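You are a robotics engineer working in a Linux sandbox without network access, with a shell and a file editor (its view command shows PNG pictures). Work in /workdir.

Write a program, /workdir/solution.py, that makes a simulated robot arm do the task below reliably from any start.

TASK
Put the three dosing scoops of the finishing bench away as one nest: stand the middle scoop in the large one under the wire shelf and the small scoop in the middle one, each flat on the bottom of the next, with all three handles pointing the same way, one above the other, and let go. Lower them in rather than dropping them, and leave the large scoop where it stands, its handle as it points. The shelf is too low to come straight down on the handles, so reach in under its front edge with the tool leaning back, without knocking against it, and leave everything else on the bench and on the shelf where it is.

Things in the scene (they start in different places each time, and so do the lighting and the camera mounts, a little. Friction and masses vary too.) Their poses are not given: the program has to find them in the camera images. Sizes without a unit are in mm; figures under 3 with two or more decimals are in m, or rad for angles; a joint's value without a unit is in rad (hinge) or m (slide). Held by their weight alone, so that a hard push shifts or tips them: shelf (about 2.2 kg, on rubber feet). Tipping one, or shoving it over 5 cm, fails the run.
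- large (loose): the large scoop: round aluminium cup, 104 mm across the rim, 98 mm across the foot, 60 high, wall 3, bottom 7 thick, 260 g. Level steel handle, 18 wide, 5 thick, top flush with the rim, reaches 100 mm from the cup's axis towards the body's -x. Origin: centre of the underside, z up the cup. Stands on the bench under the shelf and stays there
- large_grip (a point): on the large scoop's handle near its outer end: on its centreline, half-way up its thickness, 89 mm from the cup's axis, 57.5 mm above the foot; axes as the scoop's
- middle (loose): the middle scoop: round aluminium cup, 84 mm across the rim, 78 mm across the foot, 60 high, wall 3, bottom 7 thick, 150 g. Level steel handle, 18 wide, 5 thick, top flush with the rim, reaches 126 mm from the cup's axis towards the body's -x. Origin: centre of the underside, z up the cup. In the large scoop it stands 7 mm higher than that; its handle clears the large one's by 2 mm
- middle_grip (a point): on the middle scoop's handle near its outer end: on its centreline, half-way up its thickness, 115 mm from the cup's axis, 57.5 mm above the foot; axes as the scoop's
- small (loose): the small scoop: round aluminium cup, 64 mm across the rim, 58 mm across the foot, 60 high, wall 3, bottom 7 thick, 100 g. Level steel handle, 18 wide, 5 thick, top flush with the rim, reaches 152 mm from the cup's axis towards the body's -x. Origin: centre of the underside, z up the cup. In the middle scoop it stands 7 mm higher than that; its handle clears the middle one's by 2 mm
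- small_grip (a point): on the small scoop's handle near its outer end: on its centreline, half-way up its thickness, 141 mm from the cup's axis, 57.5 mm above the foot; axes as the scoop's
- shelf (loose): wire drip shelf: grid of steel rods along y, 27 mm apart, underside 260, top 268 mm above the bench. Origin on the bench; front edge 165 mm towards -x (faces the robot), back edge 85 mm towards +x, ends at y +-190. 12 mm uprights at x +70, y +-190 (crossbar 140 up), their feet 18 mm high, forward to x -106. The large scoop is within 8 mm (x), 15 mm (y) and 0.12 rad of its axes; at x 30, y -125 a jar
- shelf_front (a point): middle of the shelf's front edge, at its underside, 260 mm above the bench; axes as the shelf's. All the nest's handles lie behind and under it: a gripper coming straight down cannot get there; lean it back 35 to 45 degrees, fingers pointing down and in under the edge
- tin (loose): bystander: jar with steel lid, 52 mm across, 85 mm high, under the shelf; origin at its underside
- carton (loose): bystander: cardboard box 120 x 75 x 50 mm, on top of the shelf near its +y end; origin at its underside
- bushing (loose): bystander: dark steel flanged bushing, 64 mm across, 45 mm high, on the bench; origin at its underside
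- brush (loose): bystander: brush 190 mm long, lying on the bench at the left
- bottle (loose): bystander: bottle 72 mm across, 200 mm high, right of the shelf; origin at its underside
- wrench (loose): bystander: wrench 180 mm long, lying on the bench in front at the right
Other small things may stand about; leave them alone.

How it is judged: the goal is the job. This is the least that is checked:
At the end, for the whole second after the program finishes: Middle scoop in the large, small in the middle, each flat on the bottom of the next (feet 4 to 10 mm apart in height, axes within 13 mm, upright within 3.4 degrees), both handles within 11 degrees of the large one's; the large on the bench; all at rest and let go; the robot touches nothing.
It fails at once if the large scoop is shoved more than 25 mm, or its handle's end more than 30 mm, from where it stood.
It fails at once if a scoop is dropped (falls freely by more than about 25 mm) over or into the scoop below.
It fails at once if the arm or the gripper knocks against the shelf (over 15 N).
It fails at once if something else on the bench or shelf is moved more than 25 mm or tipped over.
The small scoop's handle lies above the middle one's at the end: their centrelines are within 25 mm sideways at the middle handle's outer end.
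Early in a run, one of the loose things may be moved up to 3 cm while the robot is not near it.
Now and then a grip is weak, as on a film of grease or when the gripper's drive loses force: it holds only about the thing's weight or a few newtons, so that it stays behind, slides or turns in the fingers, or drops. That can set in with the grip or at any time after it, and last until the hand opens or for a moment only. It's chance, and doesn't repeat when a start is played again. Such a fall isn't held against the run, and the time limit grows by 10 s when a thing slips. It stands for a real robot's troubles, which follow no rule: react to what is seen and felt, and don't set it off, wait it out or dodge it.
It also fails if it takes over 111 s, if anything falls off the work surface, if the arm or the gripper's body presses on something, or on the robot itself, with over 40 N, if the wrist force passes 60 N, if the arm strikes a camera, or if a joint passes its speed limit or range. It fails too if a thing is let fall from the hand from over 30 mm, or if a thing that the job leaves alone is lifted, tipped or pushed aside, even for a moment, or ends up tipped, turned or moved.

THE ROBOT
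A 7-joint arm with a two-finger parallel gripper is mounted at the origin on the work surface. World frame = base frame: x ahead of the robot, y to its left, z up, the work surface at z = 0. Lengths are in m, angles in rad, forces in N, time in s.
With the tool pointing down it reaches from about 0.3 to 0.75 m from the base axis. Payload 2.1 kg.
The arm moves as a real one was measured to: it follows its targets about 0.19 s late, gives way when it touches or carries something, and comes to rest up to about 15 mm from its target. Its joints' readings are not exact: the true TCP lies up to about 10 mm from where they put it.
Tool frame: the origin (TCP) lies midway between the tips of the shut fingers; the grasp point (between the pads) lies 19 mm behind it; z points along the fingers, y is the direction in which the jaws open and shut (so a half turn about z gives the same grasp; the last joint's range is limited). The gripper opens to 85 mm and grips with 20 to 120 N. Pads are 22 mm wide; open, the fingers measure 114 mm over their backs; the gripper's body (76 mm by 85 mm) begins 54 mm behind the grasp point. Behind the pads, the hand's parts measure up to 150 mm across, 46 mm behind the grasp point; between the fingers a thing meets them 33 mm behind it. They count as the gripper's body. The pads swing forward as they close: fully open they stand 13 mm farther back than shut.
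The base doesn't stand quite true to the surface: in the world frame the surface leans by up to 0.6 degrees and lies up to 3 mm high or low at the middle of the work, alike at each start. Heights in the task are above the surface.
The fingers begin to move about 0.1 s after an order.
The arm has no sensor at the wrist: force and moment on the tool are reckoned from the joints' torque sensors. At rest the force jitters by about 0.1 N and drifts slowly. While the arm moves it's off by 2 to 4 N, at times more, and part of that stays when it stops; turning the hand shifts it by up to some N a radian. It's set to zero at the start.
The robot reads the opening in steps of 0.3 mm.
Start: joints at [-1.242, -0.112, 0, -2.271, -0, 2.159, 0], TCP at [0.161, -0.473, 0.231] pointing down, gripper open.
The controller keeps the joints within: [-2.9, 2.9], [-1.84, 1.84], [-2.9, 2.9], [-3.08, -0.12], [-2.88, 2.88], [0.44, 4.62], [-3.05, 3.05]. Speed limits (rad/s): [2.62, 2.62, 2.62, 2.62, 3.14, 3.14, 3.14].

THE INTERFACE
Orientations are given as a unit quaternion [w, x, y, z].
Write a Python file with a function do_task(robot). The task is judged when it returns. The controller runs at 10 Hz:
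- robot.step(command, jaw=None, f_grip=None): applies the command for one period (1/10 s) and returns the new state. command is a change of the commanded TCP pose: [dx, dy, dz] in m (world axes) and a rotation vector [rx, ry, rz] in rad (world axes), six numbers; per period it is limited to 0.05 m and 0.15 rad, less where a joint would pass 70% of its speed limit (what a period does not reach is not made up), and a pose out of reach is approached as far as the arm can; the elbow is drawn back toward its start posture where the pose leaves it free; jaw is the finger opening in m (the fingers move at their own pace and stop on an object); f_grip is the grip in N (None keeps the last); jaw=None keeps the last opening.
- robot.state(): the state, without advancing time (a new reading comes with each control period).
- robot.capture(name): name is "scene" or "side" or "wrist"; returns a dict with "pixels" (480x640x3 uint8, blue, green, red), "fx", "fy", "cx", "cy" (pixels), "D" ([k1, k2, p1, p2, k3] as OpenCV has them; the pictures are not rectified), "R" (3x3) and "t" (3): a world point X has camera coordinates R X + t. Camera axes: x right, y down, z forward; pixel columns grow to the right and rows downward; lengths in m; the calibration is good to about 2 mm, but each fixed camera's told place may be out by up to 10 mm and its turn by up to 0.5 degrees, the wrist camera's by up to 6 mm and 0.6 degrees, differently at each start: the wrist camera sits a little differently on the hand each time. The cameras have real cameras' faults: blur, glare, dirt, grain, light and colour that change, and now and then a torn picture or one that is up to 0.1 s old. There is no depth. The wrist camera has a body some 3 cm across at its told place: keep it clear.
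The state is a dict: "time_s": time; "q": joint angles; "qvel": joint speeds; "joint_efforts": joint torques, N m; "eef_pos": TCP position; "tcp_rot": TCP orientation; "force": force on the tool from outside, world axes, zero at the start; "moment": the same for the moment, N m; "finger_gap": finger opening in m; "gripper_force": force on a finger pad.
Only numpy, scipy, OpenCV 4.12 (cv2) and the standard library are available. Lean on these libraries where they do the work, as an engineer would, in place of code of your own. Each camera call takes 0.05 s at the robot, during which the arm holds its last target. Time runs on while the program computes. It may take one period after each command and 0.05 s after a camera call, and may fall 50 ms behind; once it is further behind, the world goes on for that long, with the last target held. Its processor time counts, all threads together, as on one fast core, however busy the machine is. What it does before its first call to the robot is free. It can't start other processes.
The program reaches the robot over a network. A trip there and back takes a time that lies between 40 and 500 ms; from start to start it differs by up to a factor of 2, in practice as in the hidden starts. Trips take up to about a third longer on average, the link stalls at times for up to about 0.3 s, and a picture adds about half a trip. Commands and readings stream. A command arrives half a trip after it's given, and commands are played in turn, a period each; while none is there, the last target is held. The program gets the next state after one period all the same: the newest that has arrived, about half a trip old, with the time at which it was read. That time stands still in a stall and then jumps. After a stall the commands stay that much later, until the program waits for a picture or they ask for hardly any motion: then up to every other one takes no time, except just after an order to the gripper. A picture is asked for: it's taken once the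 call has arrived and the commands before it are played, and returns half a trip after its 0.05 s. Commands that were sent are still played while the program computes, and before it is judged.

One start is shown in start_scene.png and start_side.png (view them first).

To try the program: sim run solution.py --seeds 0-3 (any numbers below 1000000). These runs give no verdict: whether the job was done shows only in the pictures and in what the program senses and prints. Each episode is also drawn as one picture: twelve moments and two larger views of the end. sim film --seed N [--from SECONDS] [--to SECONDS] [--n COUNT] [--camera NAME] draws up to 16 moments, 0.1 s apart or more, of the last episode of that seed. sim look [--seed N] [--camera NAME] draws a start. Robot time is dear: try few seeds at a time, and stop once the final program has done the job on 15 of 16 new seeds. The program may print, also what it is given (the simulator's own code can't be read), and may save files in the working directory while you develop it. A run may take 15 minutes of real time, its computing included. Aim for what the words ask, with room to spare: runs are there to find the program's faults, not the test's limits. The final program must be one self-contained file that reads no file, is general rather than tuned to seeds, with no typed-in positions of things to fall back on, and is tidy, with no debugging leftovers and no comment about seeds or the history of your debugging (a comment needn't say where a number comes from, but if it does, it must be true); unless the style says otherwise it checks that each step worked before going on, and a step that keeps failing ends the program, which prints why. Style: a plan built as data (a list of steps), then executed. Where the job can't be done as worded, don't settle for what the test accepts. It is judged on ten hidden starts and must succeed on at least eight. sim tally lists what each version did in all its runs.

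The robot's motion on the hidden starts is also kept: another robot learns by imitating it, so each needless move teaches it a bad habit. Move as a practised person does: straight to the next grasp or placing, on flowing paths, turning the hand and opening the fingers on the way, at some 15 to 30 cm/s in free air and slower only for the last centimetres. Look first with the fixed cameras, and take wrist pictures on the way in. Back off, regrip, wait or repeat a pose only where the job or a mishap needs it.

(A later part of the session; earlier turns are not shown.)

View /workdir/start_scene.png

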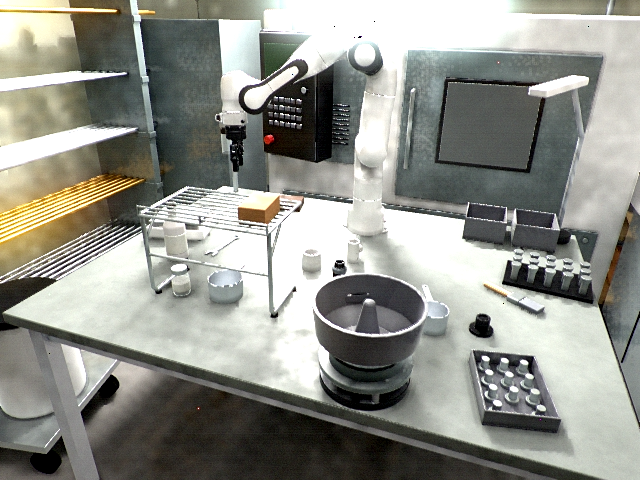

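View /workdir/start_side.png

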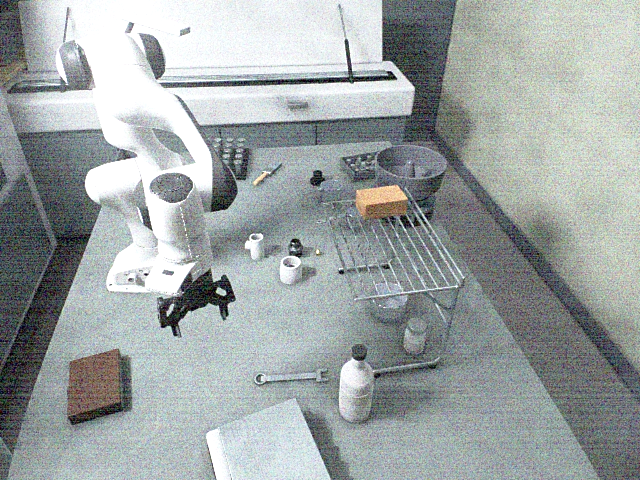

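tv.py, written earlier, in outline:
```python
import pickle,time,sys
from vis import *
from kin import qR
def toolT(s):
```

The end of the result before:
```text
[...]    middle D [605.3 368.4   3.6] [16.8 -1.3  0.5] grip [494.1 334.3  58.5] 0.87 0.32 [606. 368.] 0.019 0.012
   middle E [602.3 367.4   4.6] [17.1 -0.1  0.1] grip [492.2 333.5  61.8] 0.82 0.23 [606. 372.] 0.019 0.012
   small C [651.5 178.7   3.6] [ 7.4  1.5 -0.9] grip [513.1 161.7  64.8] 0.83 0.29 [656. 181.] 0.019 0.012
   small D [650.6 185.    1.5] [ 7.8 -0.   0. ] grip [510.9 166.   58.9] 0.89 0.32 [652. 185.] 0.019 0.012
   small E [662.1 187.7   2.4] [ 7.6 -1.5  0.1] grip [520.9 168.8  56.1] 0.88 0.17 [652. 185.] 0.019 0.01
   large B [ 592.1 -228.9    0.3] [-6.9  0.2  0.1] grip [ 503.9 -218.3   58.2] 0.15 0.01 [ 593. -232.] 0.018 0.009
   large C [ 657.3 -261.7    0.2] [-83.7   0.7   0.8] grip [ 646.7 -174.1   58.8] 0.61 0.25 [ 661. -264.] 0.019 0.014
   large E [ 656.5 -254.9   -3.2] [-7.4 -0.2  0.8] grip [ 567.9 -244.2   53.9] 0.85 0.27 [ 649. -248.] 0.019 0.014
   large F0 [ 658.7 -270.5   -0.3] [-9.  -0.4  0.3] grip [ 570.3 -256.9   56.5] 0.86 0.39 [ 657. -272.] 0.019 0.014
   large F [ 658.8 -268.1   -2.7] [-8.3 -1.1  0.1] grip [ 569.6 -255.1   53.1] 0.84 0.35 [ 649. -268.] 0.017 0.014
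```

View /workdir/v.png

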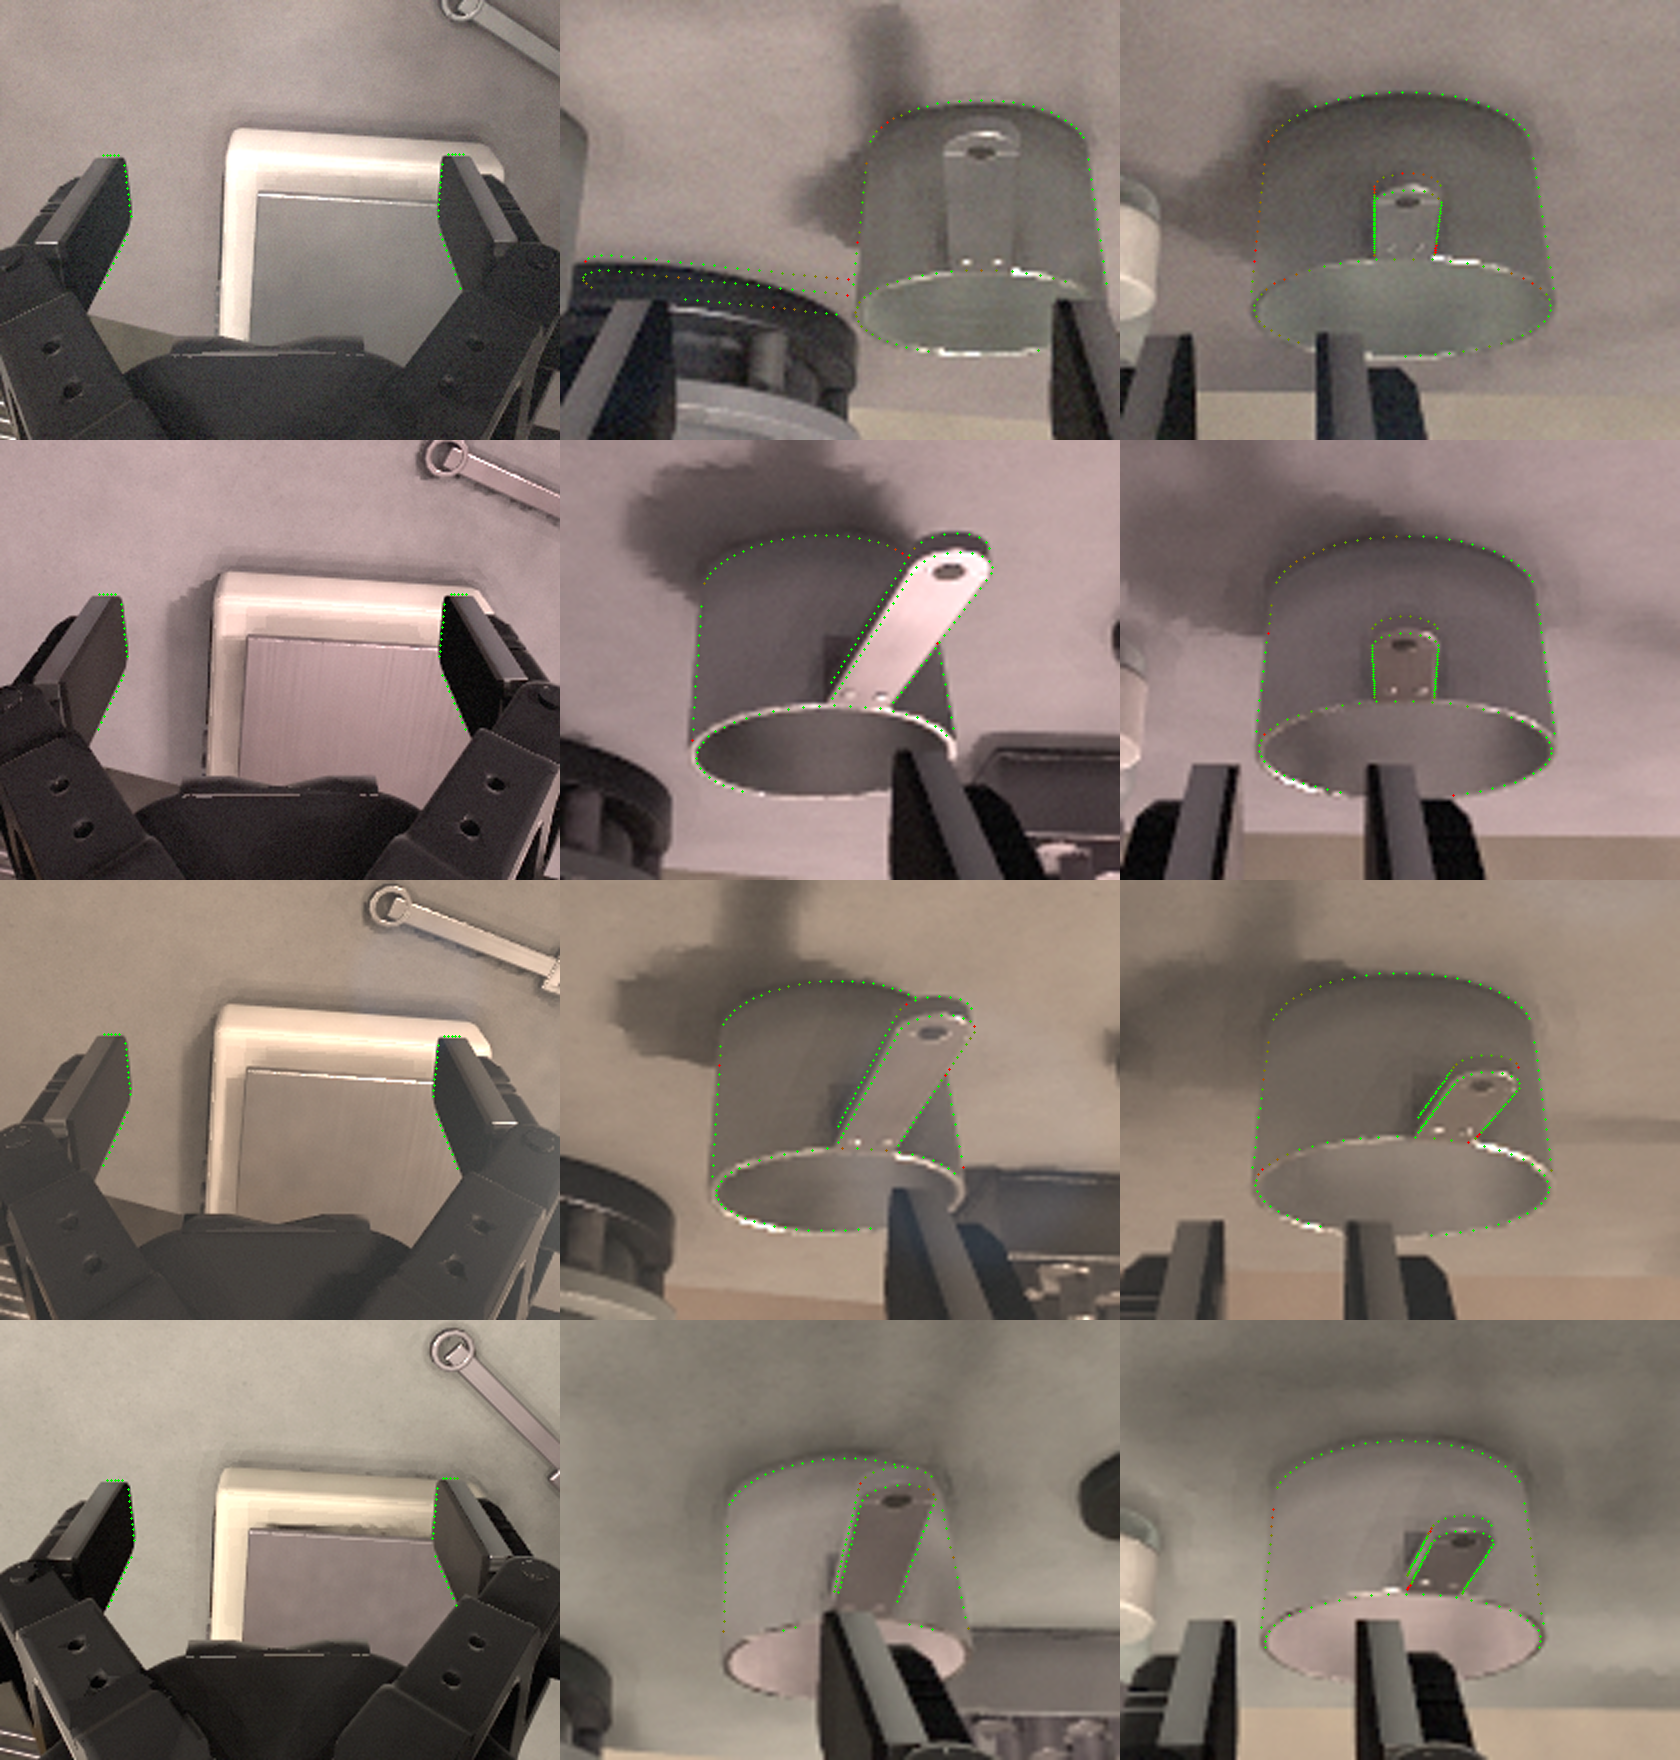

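```bash
cd /workdir; cat > tf.py <<'E'
from tv import *
rows=[]
for k in range(4):
    d=pickle.load(open(f'data/p1_{k}.pkl','rb'));row=[]
    for p in d['pics'][:2]:
        t=time.time();P=Picture(p['cam'],.8)
        pl=grid(np.arange(.4,.85,.008),np.arange(-.6,.6,.008),[0],[-.15,0,.15])
        sc=P.score(shelf_edges(3),pl);t1=time.time()
        res=[]
        for i in peaks(pl,sc,5,.02):
            T,q=P.fit(lambda e:shelf_edges(),pose(pl[i,:3],pl[i,3]),[.03,.03,.005,.006,.006,.2],widths=(3,2.5,2,1.5,1.2,1))
            res.append((P.score(np.c_[apply(T,shelf_edges()[:,:3]),shelf_edges()[:,3:]@T[:3,:3].T],np.zeros((1,4)))[0],q,T,P.drawn,sc[i]))
        res.sort(key=lambda r:-r[0]);s,q,T,P.drawn,s0=res[0]
        print(k,p['name'],T[:3,3]*1e3,np.degrees(yaw_of(T)).round(1),round(q,2),s0,[round(float(r[0]),2) for r in res],round(t1-t,2),round(time.time()-t1,2))
        row.append(draw(P,2,(240,220)))
        for name in('middle','small','large'):
            t=time.time();sp=grid(np.arange(.35,.8,.005),np.arange(-.6,.6,.005))
            f=search_scoop(P,name,sp,0,np.arange(-.8,.8,.08),20)
            print('    ',name,[(round(float(s),2),int(T[0,3]*1e3),int(T[1,3]*1e3),round(float(yaw_of(T)),1)) for s,T in f[:4]],round(time.time()-t,2))
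    rows.append(np.vstack(row))
cv2.imwrite('v.png',np.hstack(rows))
E
python3 tf.py
```

View /workdir/v.png

```text
0 scene [ 642.6 -231.6    3. ] -1.6 0.93 0.30521876 [0.44, 0.44, 0.44, 0.31, 0.31] 0.09 0.03
     middle [(0.3, 620, 340, 0.5), (0.29, 630, 340, 0.3), (0.26, 455, -499, 0.3), (0.25, 385, -559, -0.8)] 0.08
     small [(0.34, 620, 350, 0.6), (0.34, 610, 350, 0.6), (0.3, 410, -79, -0.4), (0.3, 400, -84, -0.5)] 0.07
     large [(0.33, 650, -244, -0.7), (0.3, 625, 330, 0.2), (0.29, 640, -249, -0.8), (0.29, 660, -239, -0.6)] 0.07
0 side [ 630.7 -252.5  -10.5] -0.2 0.9 0.3950975 [0.42, 0.25, 0.24, 0.24, 0.21] 0.06 0.03
     middle [(0.33, 605, 320, 0.4), (0.32, 610, 330, 0.4), (0.3, 670, -394, -0.2), (0.3, 785, 270, 0.5)] 0.07
     small [(0.35, 390, -99, -0.6), (0.31, 390, -89, -0.4), (0.3, 390, -109, -0.4), (0.29, 380, -99, -0.6)] 0.06
     large [(0.34, 775, 270, 0.6), (0.34, 780, 280, -0.6), (0.34, 625, -269, -0.2), (0.33, 775, 260, 0.5)] 0.06
1 scene [ 668.5 -255.    10.5] 2.3 0.88 0.3473572 [0.4, 0.37, 0.37, 0.25, 0.21] 0.06 0.03
     middle [(0.33, 610, 320, 0.1), (0.28, 650, -249, 0.2), (0.27, 660, -244, 0.2), (0.25, 650, -259, 0.1)] 0.07
     small [(0.3, 400, -79, -0.8), (0.3, 390, -84, 0.1), (0.27, 665, -399, 0.1), (0.25, 660, -409, -0.2)] 0.07
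     large [(0.4, 645, -259, 0.1), (0.37, 635, -264, 0.1), (0.33, 645, -249, 0.2), (0.32, 645, -269, -0.1)] 0.07
1 side [ 648.5 -271.2  -12.7] 1.2 0.86 0.38406226 [0.4, 0.27, 0.25, 0.21, 0.2] 0.06 0.03
     middle [(0.39, 605, 305, 0.2), (0.39, 605, 295, -0.0), (0.38, 600, 285, -0.0), (0.37, 610, 315, 0.2)] 0.06
     small [(0.35, 390, -94, -0.2), (0.33, 390, -104, -0.3), (0.29, 390, -84, -0.2), (0.26, 565, 425, -0.1)] 0.06
     large [(0.38, 630, -284, -0.0), (0.37, 630, -274, 0.1), (0.35, 595, 295, 0.2), (0.35, 595, 280, -0.1)] 0.06
2 scene [ 645.4 -242.7    6.8] -4.7 0.87 0.34103465 [0.4, 0.39, 0.36, 0.25, 0.2] 0.06 0.03
     middle [(0.35, 600, 340, 0.2), (0.33, 590, 340, 0.6), (0.28, 610, 340, 0.5), (0.27, 650, -234, -0.8)] 0.07
     small [(0.35, 605, 350, 0.6), (0.35, 595, 350, 0.7), (0.3, 615, 350, 0.6), (0.26, 635, -384, 0.6)] 0.06
     large [(0.34, 645, -239, -0.2), (0.3, 635, -244, -0.2), (0.3, 595, 330, 0.1), (0.29, 655, -234, -0.7)] 0.06
2 side [ 633.8 -260.5   -1. ] -3.2 0.86 0.2877361 [0.4, 0.33, 0.27, 0.23, 0.22] 0.06 0.03
     middle [(0.41, 605, 355, 0.2), (0.4, 605, 345, 0.1), (0.39, 600, 335, -0.0), (0.37, 605, 365, 0.3)] 0.06
     small [(0.33, 415, 0, -0.6), (0.31, 605, 355, 0.2), (0.31, 605, 345, 0.2), (0.3, 660, -364, -0.2)] 0.06
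     large [(0.43, 635, -254, -0.2), (0.39, 630, -264, -0.2), (0.39, 635, -244, -0.0), (0.38, 625, -254, -0.1)] 0.06
3 scene [ 659.9 -251.9   14.4] -2.8 0.88 0.29643086 [0.4, 0.38, 0.38, 0.24, 0.21] 0.06 0.03
     middle [(0.31, 580, 345, 0.7), (0.3, 590, 345, 0.6), (0.25, 600, 345, 0.6), (0.22, 350, -585, -0.8)] 0.07
     small [(0.34, 585, 350, 0.7), (0.32, 575, 350, 0.7), (0.31, 595, 350, 0.6), (0.25, 365, -94, -0.8)] 0.07
     large [(0.31, 440, -49, -0.8), (0.3, 430, -49, -0.8), (0.3, 630, -274, -0.1), (0.3, 640, -269, -0.2)] 0.06
3 side [ 644.5 -266.6   -3.1] -3.5 0.72 0.22834976 [0.31, 0.21, 0.21, 0.2, 0.19] 0.06 0.03
     middle [(0.23, 645, -279, -0.4), (0.22, 650, -269, -0.3), (0.22, 385, -79, -0.2), (0.21, 385, -9, 0.6)] 0.06
     small [(0.3, 380, -89, -0.3), (0.27, 375, -79, -0.2), (0.25, 370, -89, -0.3), (0.22, 380, -99, -0.4)] 0.06
     large [(0.31, 645, -264, -0.3), (0.3, 640, -274, -0.4), (0.26, 645, -254, -0.2), (0.25, 780, 175, -0.5)] 0.06
```

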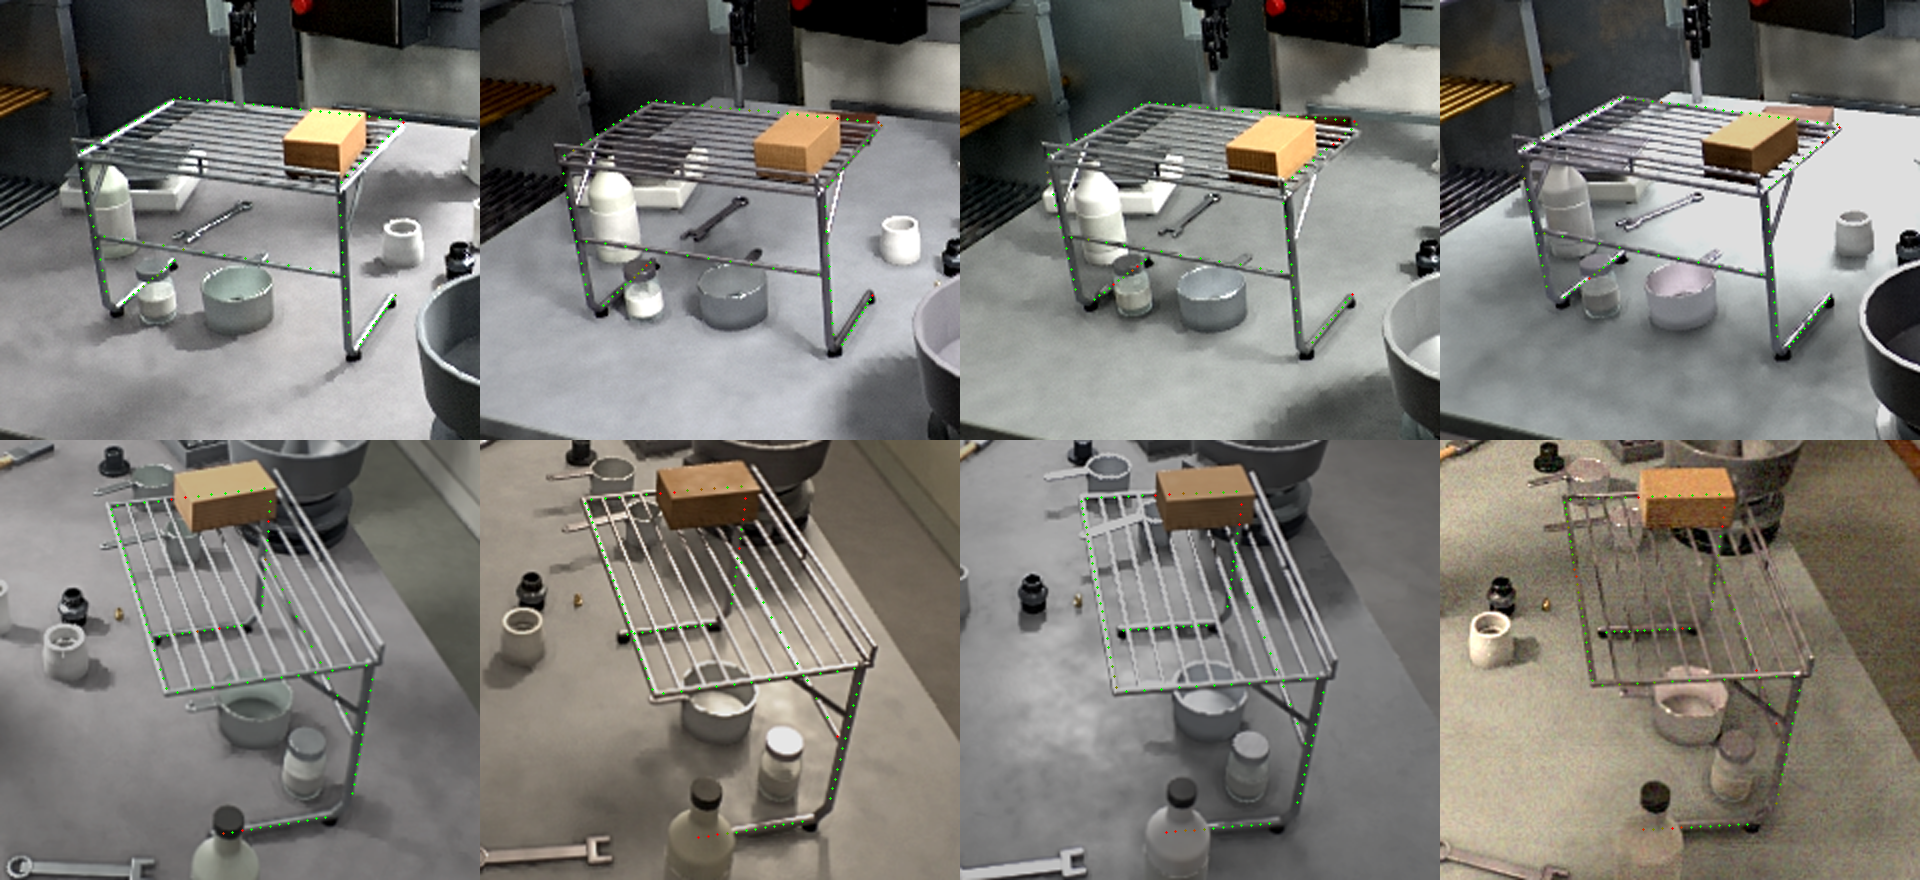

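```bash
cd /workdir; cat > body1.py <<'E'

from scipy.ndimage import uniform_filter1d
LEAN=np.radians(44)
def tool_pose(v):
    T=np.eye(4);T[:3,:3]=Rotation.from_euler('ZYX',[v[3],-v[4],np.pi]).as_matrix();T[:3,3]=v[:3];return T
def tool_vec(T):
    return np.r_[T[:3,3],np.arctan2(T[0,1],-T[1,1]),np.arctan2(T[2,0],-T[2,2])]
def keep_out(v):
    T=tool_pose(v);w=apply(T,np.array([-.088,0,-.2804]))-[0,0,.333]
    need=np.sqrt(max(.228**2-w[2]**2,0));r=np.hypot(*w[:2]);v=v.copy()
    if r<need: v[0]+=np.sqrt(max(need**2-w[1]**2,0))-w[0]
    return v
def grip_of(name): return tool_pose([-(REACH[name]-.018),0,HANDLE_MID-.005,0,LEAN])
def read(s):
    T=pose(s['eef_pos']);q=s['tcp_rot'];T[:3,:3]=Rotation.from_quat([*q[1:],q[0]]).as_matrix();return T
class Arm:
    def __init__(s,robot):
        s.robot=robot;s.state=robot.state();s.cmd=read(s.state);s.goal=tool_vec(s.cmd);s.bias=np.zeros(6);s.hist=[s.cmd]*12;s.gain=0
    def step(s,v,jaw=None):
        G=tool_pose(v);T=G.copy();T[:3,3]+=s.bias[:3];T[:3,:3]=Rotation.from_rotvec(s.bias[3:]).as_matrix()@G[:3,:3]
        d=s.diff(T,s.cmd);s.cmd=T;s.goal=np.array(v);s.robot.note=(s.goal,s.bias.copy())
        s.state=s.robot.step(d,jaw=jaw,f_grip=100);s.hist=[T]+s.hist[:11]
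        M=read(s.state);E=np.array([s.diff(M,H) for H in s.hist[2:9]])
        k=np.arange(0,6,.1);Ei=np.array([np.interp(k,np.arange(7),e) for e in E.T]).T
        e=Ei[np.argmin(np.linalg.norm((Ei+s.bias)[:,:3],axis=1)+2e-5*abs(k-2))]
        s.bias+=s.gain*(-e-s.bias);s.bias=np.clip(s.bias,[-.02]*3+[-.06]*3,[.02]*3+[.06]*3)
    @staticmethod
    def diff(A,B): return np.r_[A[:3,3]-B[:3,3],Rotation.from_matrix(A[:3,:3]@B[:3,:3].T).as_rotvec()]
    def move(s,legs,jaw=None,gain=.2):
        pts=[s.goal];s.gain=gain
        for v,speed in legs:
            a=pts[-1];v=np.array(v);T=max(np.linalg.norm(v[:3]-a[:3])/speed,np.abs(v[3:]-a[3:]).max()/.6)
            pts+=list(np.linspace(a,v,max(1,int(round(T/.05)))+1)[1:])
        P=np.array([keep_out(p) for p in pts]);P=np.vstack([[P[0]]*6,P,[P[-1]]*7])
        P=uniform_filter1d(uniform_filter1d(P,9,axis=0,mode='nearest'),5,axis=0,mode='nearest')
        for v in P[::-2][::-1][1:]: s.step(v,jaw)
    def hold(s,n,jaw=None,gain=.2):
        s.gain=gain
        for i in range(n): s.step(s.goal,jaw)
    def look(s,tag):
        s.robot.tag=tag;c=s.robot.capture('wrist');s.state=s.robot.state();s.hist=[s.cmd]*12
        P=Picture(c);tool=inv(P.T)@s.told;P.T=s.mount@inv(tool);P.mask_hand(tool,s.state['finger_gap']);P.tool=tool;return P
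def show(n,T,q): print(n,(T[:3,3]*1e3).round(1),np.degrees(Rotation.from_matrix(T[:3,:3]).as_euler('ZYX')).round(1),round(q,2))
def fit_scoop(P,name,T,spread,others=()):
    def hid(T,pts,eye):
        h=hidden_by_scoop(name,T,pts,eye)
        for n,O in others: h|=hidden_by_scoop(n,O,pts,eye)
        return h
    return P.fit(lambda e:scoop_edges(name,e),T,spread,hid,widths=(3,2.5,2,1.6,1.3,1.1,1,1,1,1))
def find(P,name,T,r=.06,dy=.6,others=()):
    g=np.arange(-r,r+.001,.004);f=search_scoop(P,name,grid(g,g)+T[:2,3],0,yaw_of(T)+np.arange(-dy,dy,.03))
    T,q=fit_scoop(P,name,f[0][1],[.03,.03,.01,.01,.01,.2],others);show(name+' %.2f'%f[0][0],T,q);return T
def level(T): return pose(T[:3,3],yaw_of(T))
def off(T,x=0,y=0,z=0): return tool_vec(T)+np.r_[pose(yaw=tool_vec(T)[3])[:3,:3]@[x,y,z],0,0]
def run(robot):
    arm=Arm(robot);robot.tag='start'
    pics=[Picture(robot.capture(n)) for n in('scene','side')];S=[]
    P=Picture(robot.capture('wrist'));T0=read(robot.state());arm.told=P.T@T0
    e=pad_edges(robot.state()['finger_gap']);offs=grid(*[np.arange(-.008,.0081,.002)]*3)
    sc=P.score(np.c_[apply(T0,e[:,:3]),e[:,3:]@T0[:3,:3].T],np.c_[offs,np.zeros(len(offs))])
    T,q=P.fit(lambda eye:e,pose(offs[sc.argmax()])@T0,[.005]*3+[1e-4]*3);arm.mount=P.T@T;show('mount',inv(T0)@T,q)
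    for P in pics:
        pl=grid(np.arange(.4,.85,.008),np.arange(-.6,.6,.008),[0],[-.15,0,.15]);sc=P.score(shelf_edges(3),pl);i=sc.argmax()
        T,q=P.fit(lambda e:shelf_edges(),pose(pl[i,:3],pl[i,3]),[.03,.03,.002,.006,.006,.2],widths=(3,2.5,2,1.5,1.2,1));S.append(T);show('shelf',T,q)
    shelf=pose([*(S[0][:2,3]+S[1][:2,3])/2,0],(yaw_of(S[0])+yaw_of(S[1]))/2)
    sp=grid(np.arange(.52,.75,.005),np.arange(0,.6,.005))
    f=max((search_scoop(P,'middle',sp,0,np.arange(-.1,.5,.08))[0] for P in pics),key=lambda f:f[0]);show('rough',f[1],f[0])
    W={'middle':f[1],'large':shelf}
    door=tool_vec(shelf@tool_pose([-.185,.21,.115,0,LEAN]));door[3]=0
    a=arm.goal
    legs=[([.29,-.39,.225,-.93,LEAN*.95],.25),([.40,-.27,.125,-.58,LEAN],.25),(door+[0,-.06,0,-.2,0],.25),(door+[0,.06,0,0,0],.25)]
    for name,below in(('middle','large'),('small','middle')):
        G=level(W[name])@grip_of(name)
        arm.move(legs+[(off(G,-.03,0,.055),.22)],jaw=.055);arm.hold(2)
        P=arm.look(name+'_pre');W[name]=find(P,name,W[name])
        if name=='middle':
            sp=grid(np.arange(.52,.75,.005),np.arange(0,W[name][1,3]-.08,.005))
            f=search_scoop(P,'small',sp,0,np.arange(-.4,.8,.04));W['small']=find(P,'small',f[0][1],.01)
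        G=level(W[name])@grip_of(name)
        arm.move([(off(G,-.01,0,.022),.12),(off(G),.05)],gain=.3);arm.hold(5,gain=.3)
        P=arm.look(name+'_at');T,q=fit_scoop(P,name,W[name],[.01,.01,.01,.01,.01,.1]);show('at',T,q);show('  tool',inv(T)@P.tool@tool_pose([0,0,0,0,0]),0)
        arm.hold(8,jaw=0,gain=0);print('gap',arm.state['finger_gap'],arm.state['gripper_force'])
        arm.move([(off(G,0,0,.08),.15)]);arm.hold(2)
        P=arm.look(name+'_lift');T,q=fit_scoop(P,name,P.tool@inv(grip_of(name)),[.004,.002,.004,.01,.04,.02]);show('held',T,q);H=inv(T)@P.tool;show('  tool',H@tool_pose([0,0,0,0,0]),0)
        Tn=level(W['large'])@pose([0,0,NEST_RISE*(1 if name=='middle' else 2)]);N=Tn@H
        legs=[(door+[0,0,.018,0,0],.25)] if name=='middle' else []
        arm.move(legs+[(off(N,-.045,.095,.072),.2)]);arm.hold(2)
        for tag in('view','hover'):
            P=arm.look(name+'_'+tag);T,q=fit_scoop(P,name,P.tool@inv(H),[.004,.002,.004,.01,.04,.02]);show('held',T,q);H=inv(T)@P.tool;show('  tool',H@tool_pose([0,0,0,0,0]),0)
            oth=[(name,T)]+([('middle',W['middle'])] if name=='small' else [])
            if tag=='view' and name=='middle': W['large']=find(P,'large',W['large'],.04,.3,oth)
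            else: W['large'],q=fit_scoop(P,'large',W['large'],[.01,.01,.01,.01,.01,.05],oth);show('large',W['large'],q)
            if name=='small': W['middle']=W['large']@rel
            Tn=pose(W[below][:3,3]+[0,0,NEST_RISE],yaw_of(W['large']));N=Tn@H
            if tag=='view': arm.move([(off(N,0,0,.066),.12)],gain=.3);arm.hold(4,gain=.3)
        for n in('scene','side'): robot.capture(n)
        arm.move([(off(N,0,0,.058),.04),(off(N,0,0,.012),.06),(off(N,0,0,-.001),.025)],gain=.25);arm.hold(5,gain=.1)
        P=arm.look(name+'_down')
        arm.hold(5,jaw=.05,gain=0)
        arm.move([(off(N,-.05,0,.055),.12)]);arm.hold(2)
        P=arm.look(name+'_after');W[name]=Tn
        nest=['large','middle']+(['small'] if name=='small' else [])
        for n in nest:
            W[n],q=fit_scoop(P,n,W[n],[.01,.01,.01,.01,.01,.05],[(m,W[m]) for m in nest if m!=n]);show('after '+n,inv(W['large'])@W[n] if n!='large' else W[n],q)
        rel=inv(W['large'])@W['middle'];rel=pose([*rel[:2,3],NEST_RISE],yaw_of(rel))
        legs=[(door,.22)]
    for n in('scene','side'): robot.capture(n)
E
cat > rec.py <<'E'

import pickle as _pk,glob as _gl,traceback as _tb
class _Rec:
    def __init__(s,r): s.r=r;s.log=[];s.pics=[];s.note=None;s.tag=None
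    def state(s): return s.r.state()
    def step(s,d,jaw=None,f_grip=None):
        o=s.r.step(d,jaw=jaw,f_grip=f_grip);s.log.append(dict(d=np.array(d),jaw=jaw,s=o,note=s.note));return o
    def capture(s,n):
        s0=s.r.state();c=s.r.capture(n);s.pics.append(dict(tag=s.tag,name=n,cam=c,s0=s0,s=s.r.state(),i=len(s.log)));return c
def do_task(robot):
    r=_Rec(robot);s0=robot.state()
    try: run(r)
    except Exception: print(_tb.format_exc())
    n=len(_gl.glob('/workdir/data/r_*'));print('record',n)
    _pk.dump(dict(log=r.log,pics=r.pics,s0=s0),open('/workdir/data/r_%d.pkl'%n,'wb'))
E
cat vis.py body1.py rec.py > dev.py; sim run dev.py --seeds 2
```

```text
seed 2: ran (43.06 s, 0.39 s of it while the program computed)
  peaks (forces smoothed over 0.04 s; joint_speed as a share of its limit): {'wrist_N': 3.3, 'joint_speed': 0.39}
  printed:
    mount [ 5.2 -0.2 -2.1] [0. 0. 0.] 0.99
    shelf [ 647.4 -242.9    6.1] [-5.   0.2  2.4] 0.85
    shelf [ 651.  -261.    -3.5] [-7.7 -1.   0.9] 0.78
    rough [605. 350.   0.] [8. 0. 0.] 0.41
    middle 0.46 [602.1 337.4   7.4] [8.3 0.3 1. ] 0.9
    small 0.34 [666.3 205.    6.4] [20.4 -1.6 -1. ] 0.87
    at [601.8 337.8   3.7] [8.6 1.5 1. ] 0.77
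      tool [-107.2    3.1   55.9] [  0.6 -45.7  -1.3] 0
    gap 0.014076 97.82271718606353
    held [593.6 338.1  70.2] [8.3 5.2 0.9] 0.98
      tool [-105.6    1.4   52.7] [  0.7 -49.   -0.9] 0
    held [ 609.7 -142.7   71.4] [-5.8  0.2  2. ] 0.96
      tool [-105.1    1.7   54.2] [  0.8 -48.   -1.2] 0
    large 0.36 [ 637.3 -257.9   -5.8] [-9.  -0.5  1.5] 0.87
    held [ 639.6 -253.    65.9] [-10.    0.    1.3] 0.81
      tool [-104.7   -0.4   54.1] [  1.6 -48.1  -0.9] 0
    large [ 631.  -257.4   -1.7] [-9.7 -0.8  1.7] 0.89
    after large [ 631.4 -256.6    1.7] [-9.1 -2.   1.7] 0.85
    after middle [2.5 1.1 3.7] [-4.   1.3 -0.4] 0.88
    small 0.38 [660.6 203.4   5.5] [20.  -1.2  0.9] 0.86
    at [666.5 205.7   2.2] [20.1 -0.8  1.3] 0.84
      tool [-138.7   -1.    56.8] [  2.6 -43.1  -3.3] 0
    gap 0.013524 97.87911197170615
    held [663.  208.1  74.9] [20.7  0.8  0.5] 0.93
      tool [-1.346e+02  1.000e-01  5.510e+01] [  0.1 -45.3  -0.7] 0
    held [ 598.3 -158.4   89.2] [-8.9  0.4  0.9] 0.94
      tool [-134.9    1.4   55. ] [ -0.2 -45.4  -1.1] 0
    large [ 637.8 -257.8   -2. ] [-11.4  -0.7   1.3] 0.89
    held [ 637.8 -245.6   78.8] [-11.4  -0.5   1.4] 0.73
      tool [-133.5    1.4   54.7] [  0.3 -45.3  -1.4] 0
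    large [ 6.308e+02 -2.572e+02 -1.000e-01] [-13.7  -0.3   1.3] 0.84
    after large [ 632.  -256.1    0.9] [-13.8  -0.7   2. ] 0.88
    after middle [7.2 3.9 5.7] [-0.5 -0.8  0.1] 0.89
    after small [ 8.   5.1 11. ] [ 0.9  1.  -0.9] 0.88
    record 0
seed 2 drawn, picture: /workdir/pics/film_6_2.png
1 run
```

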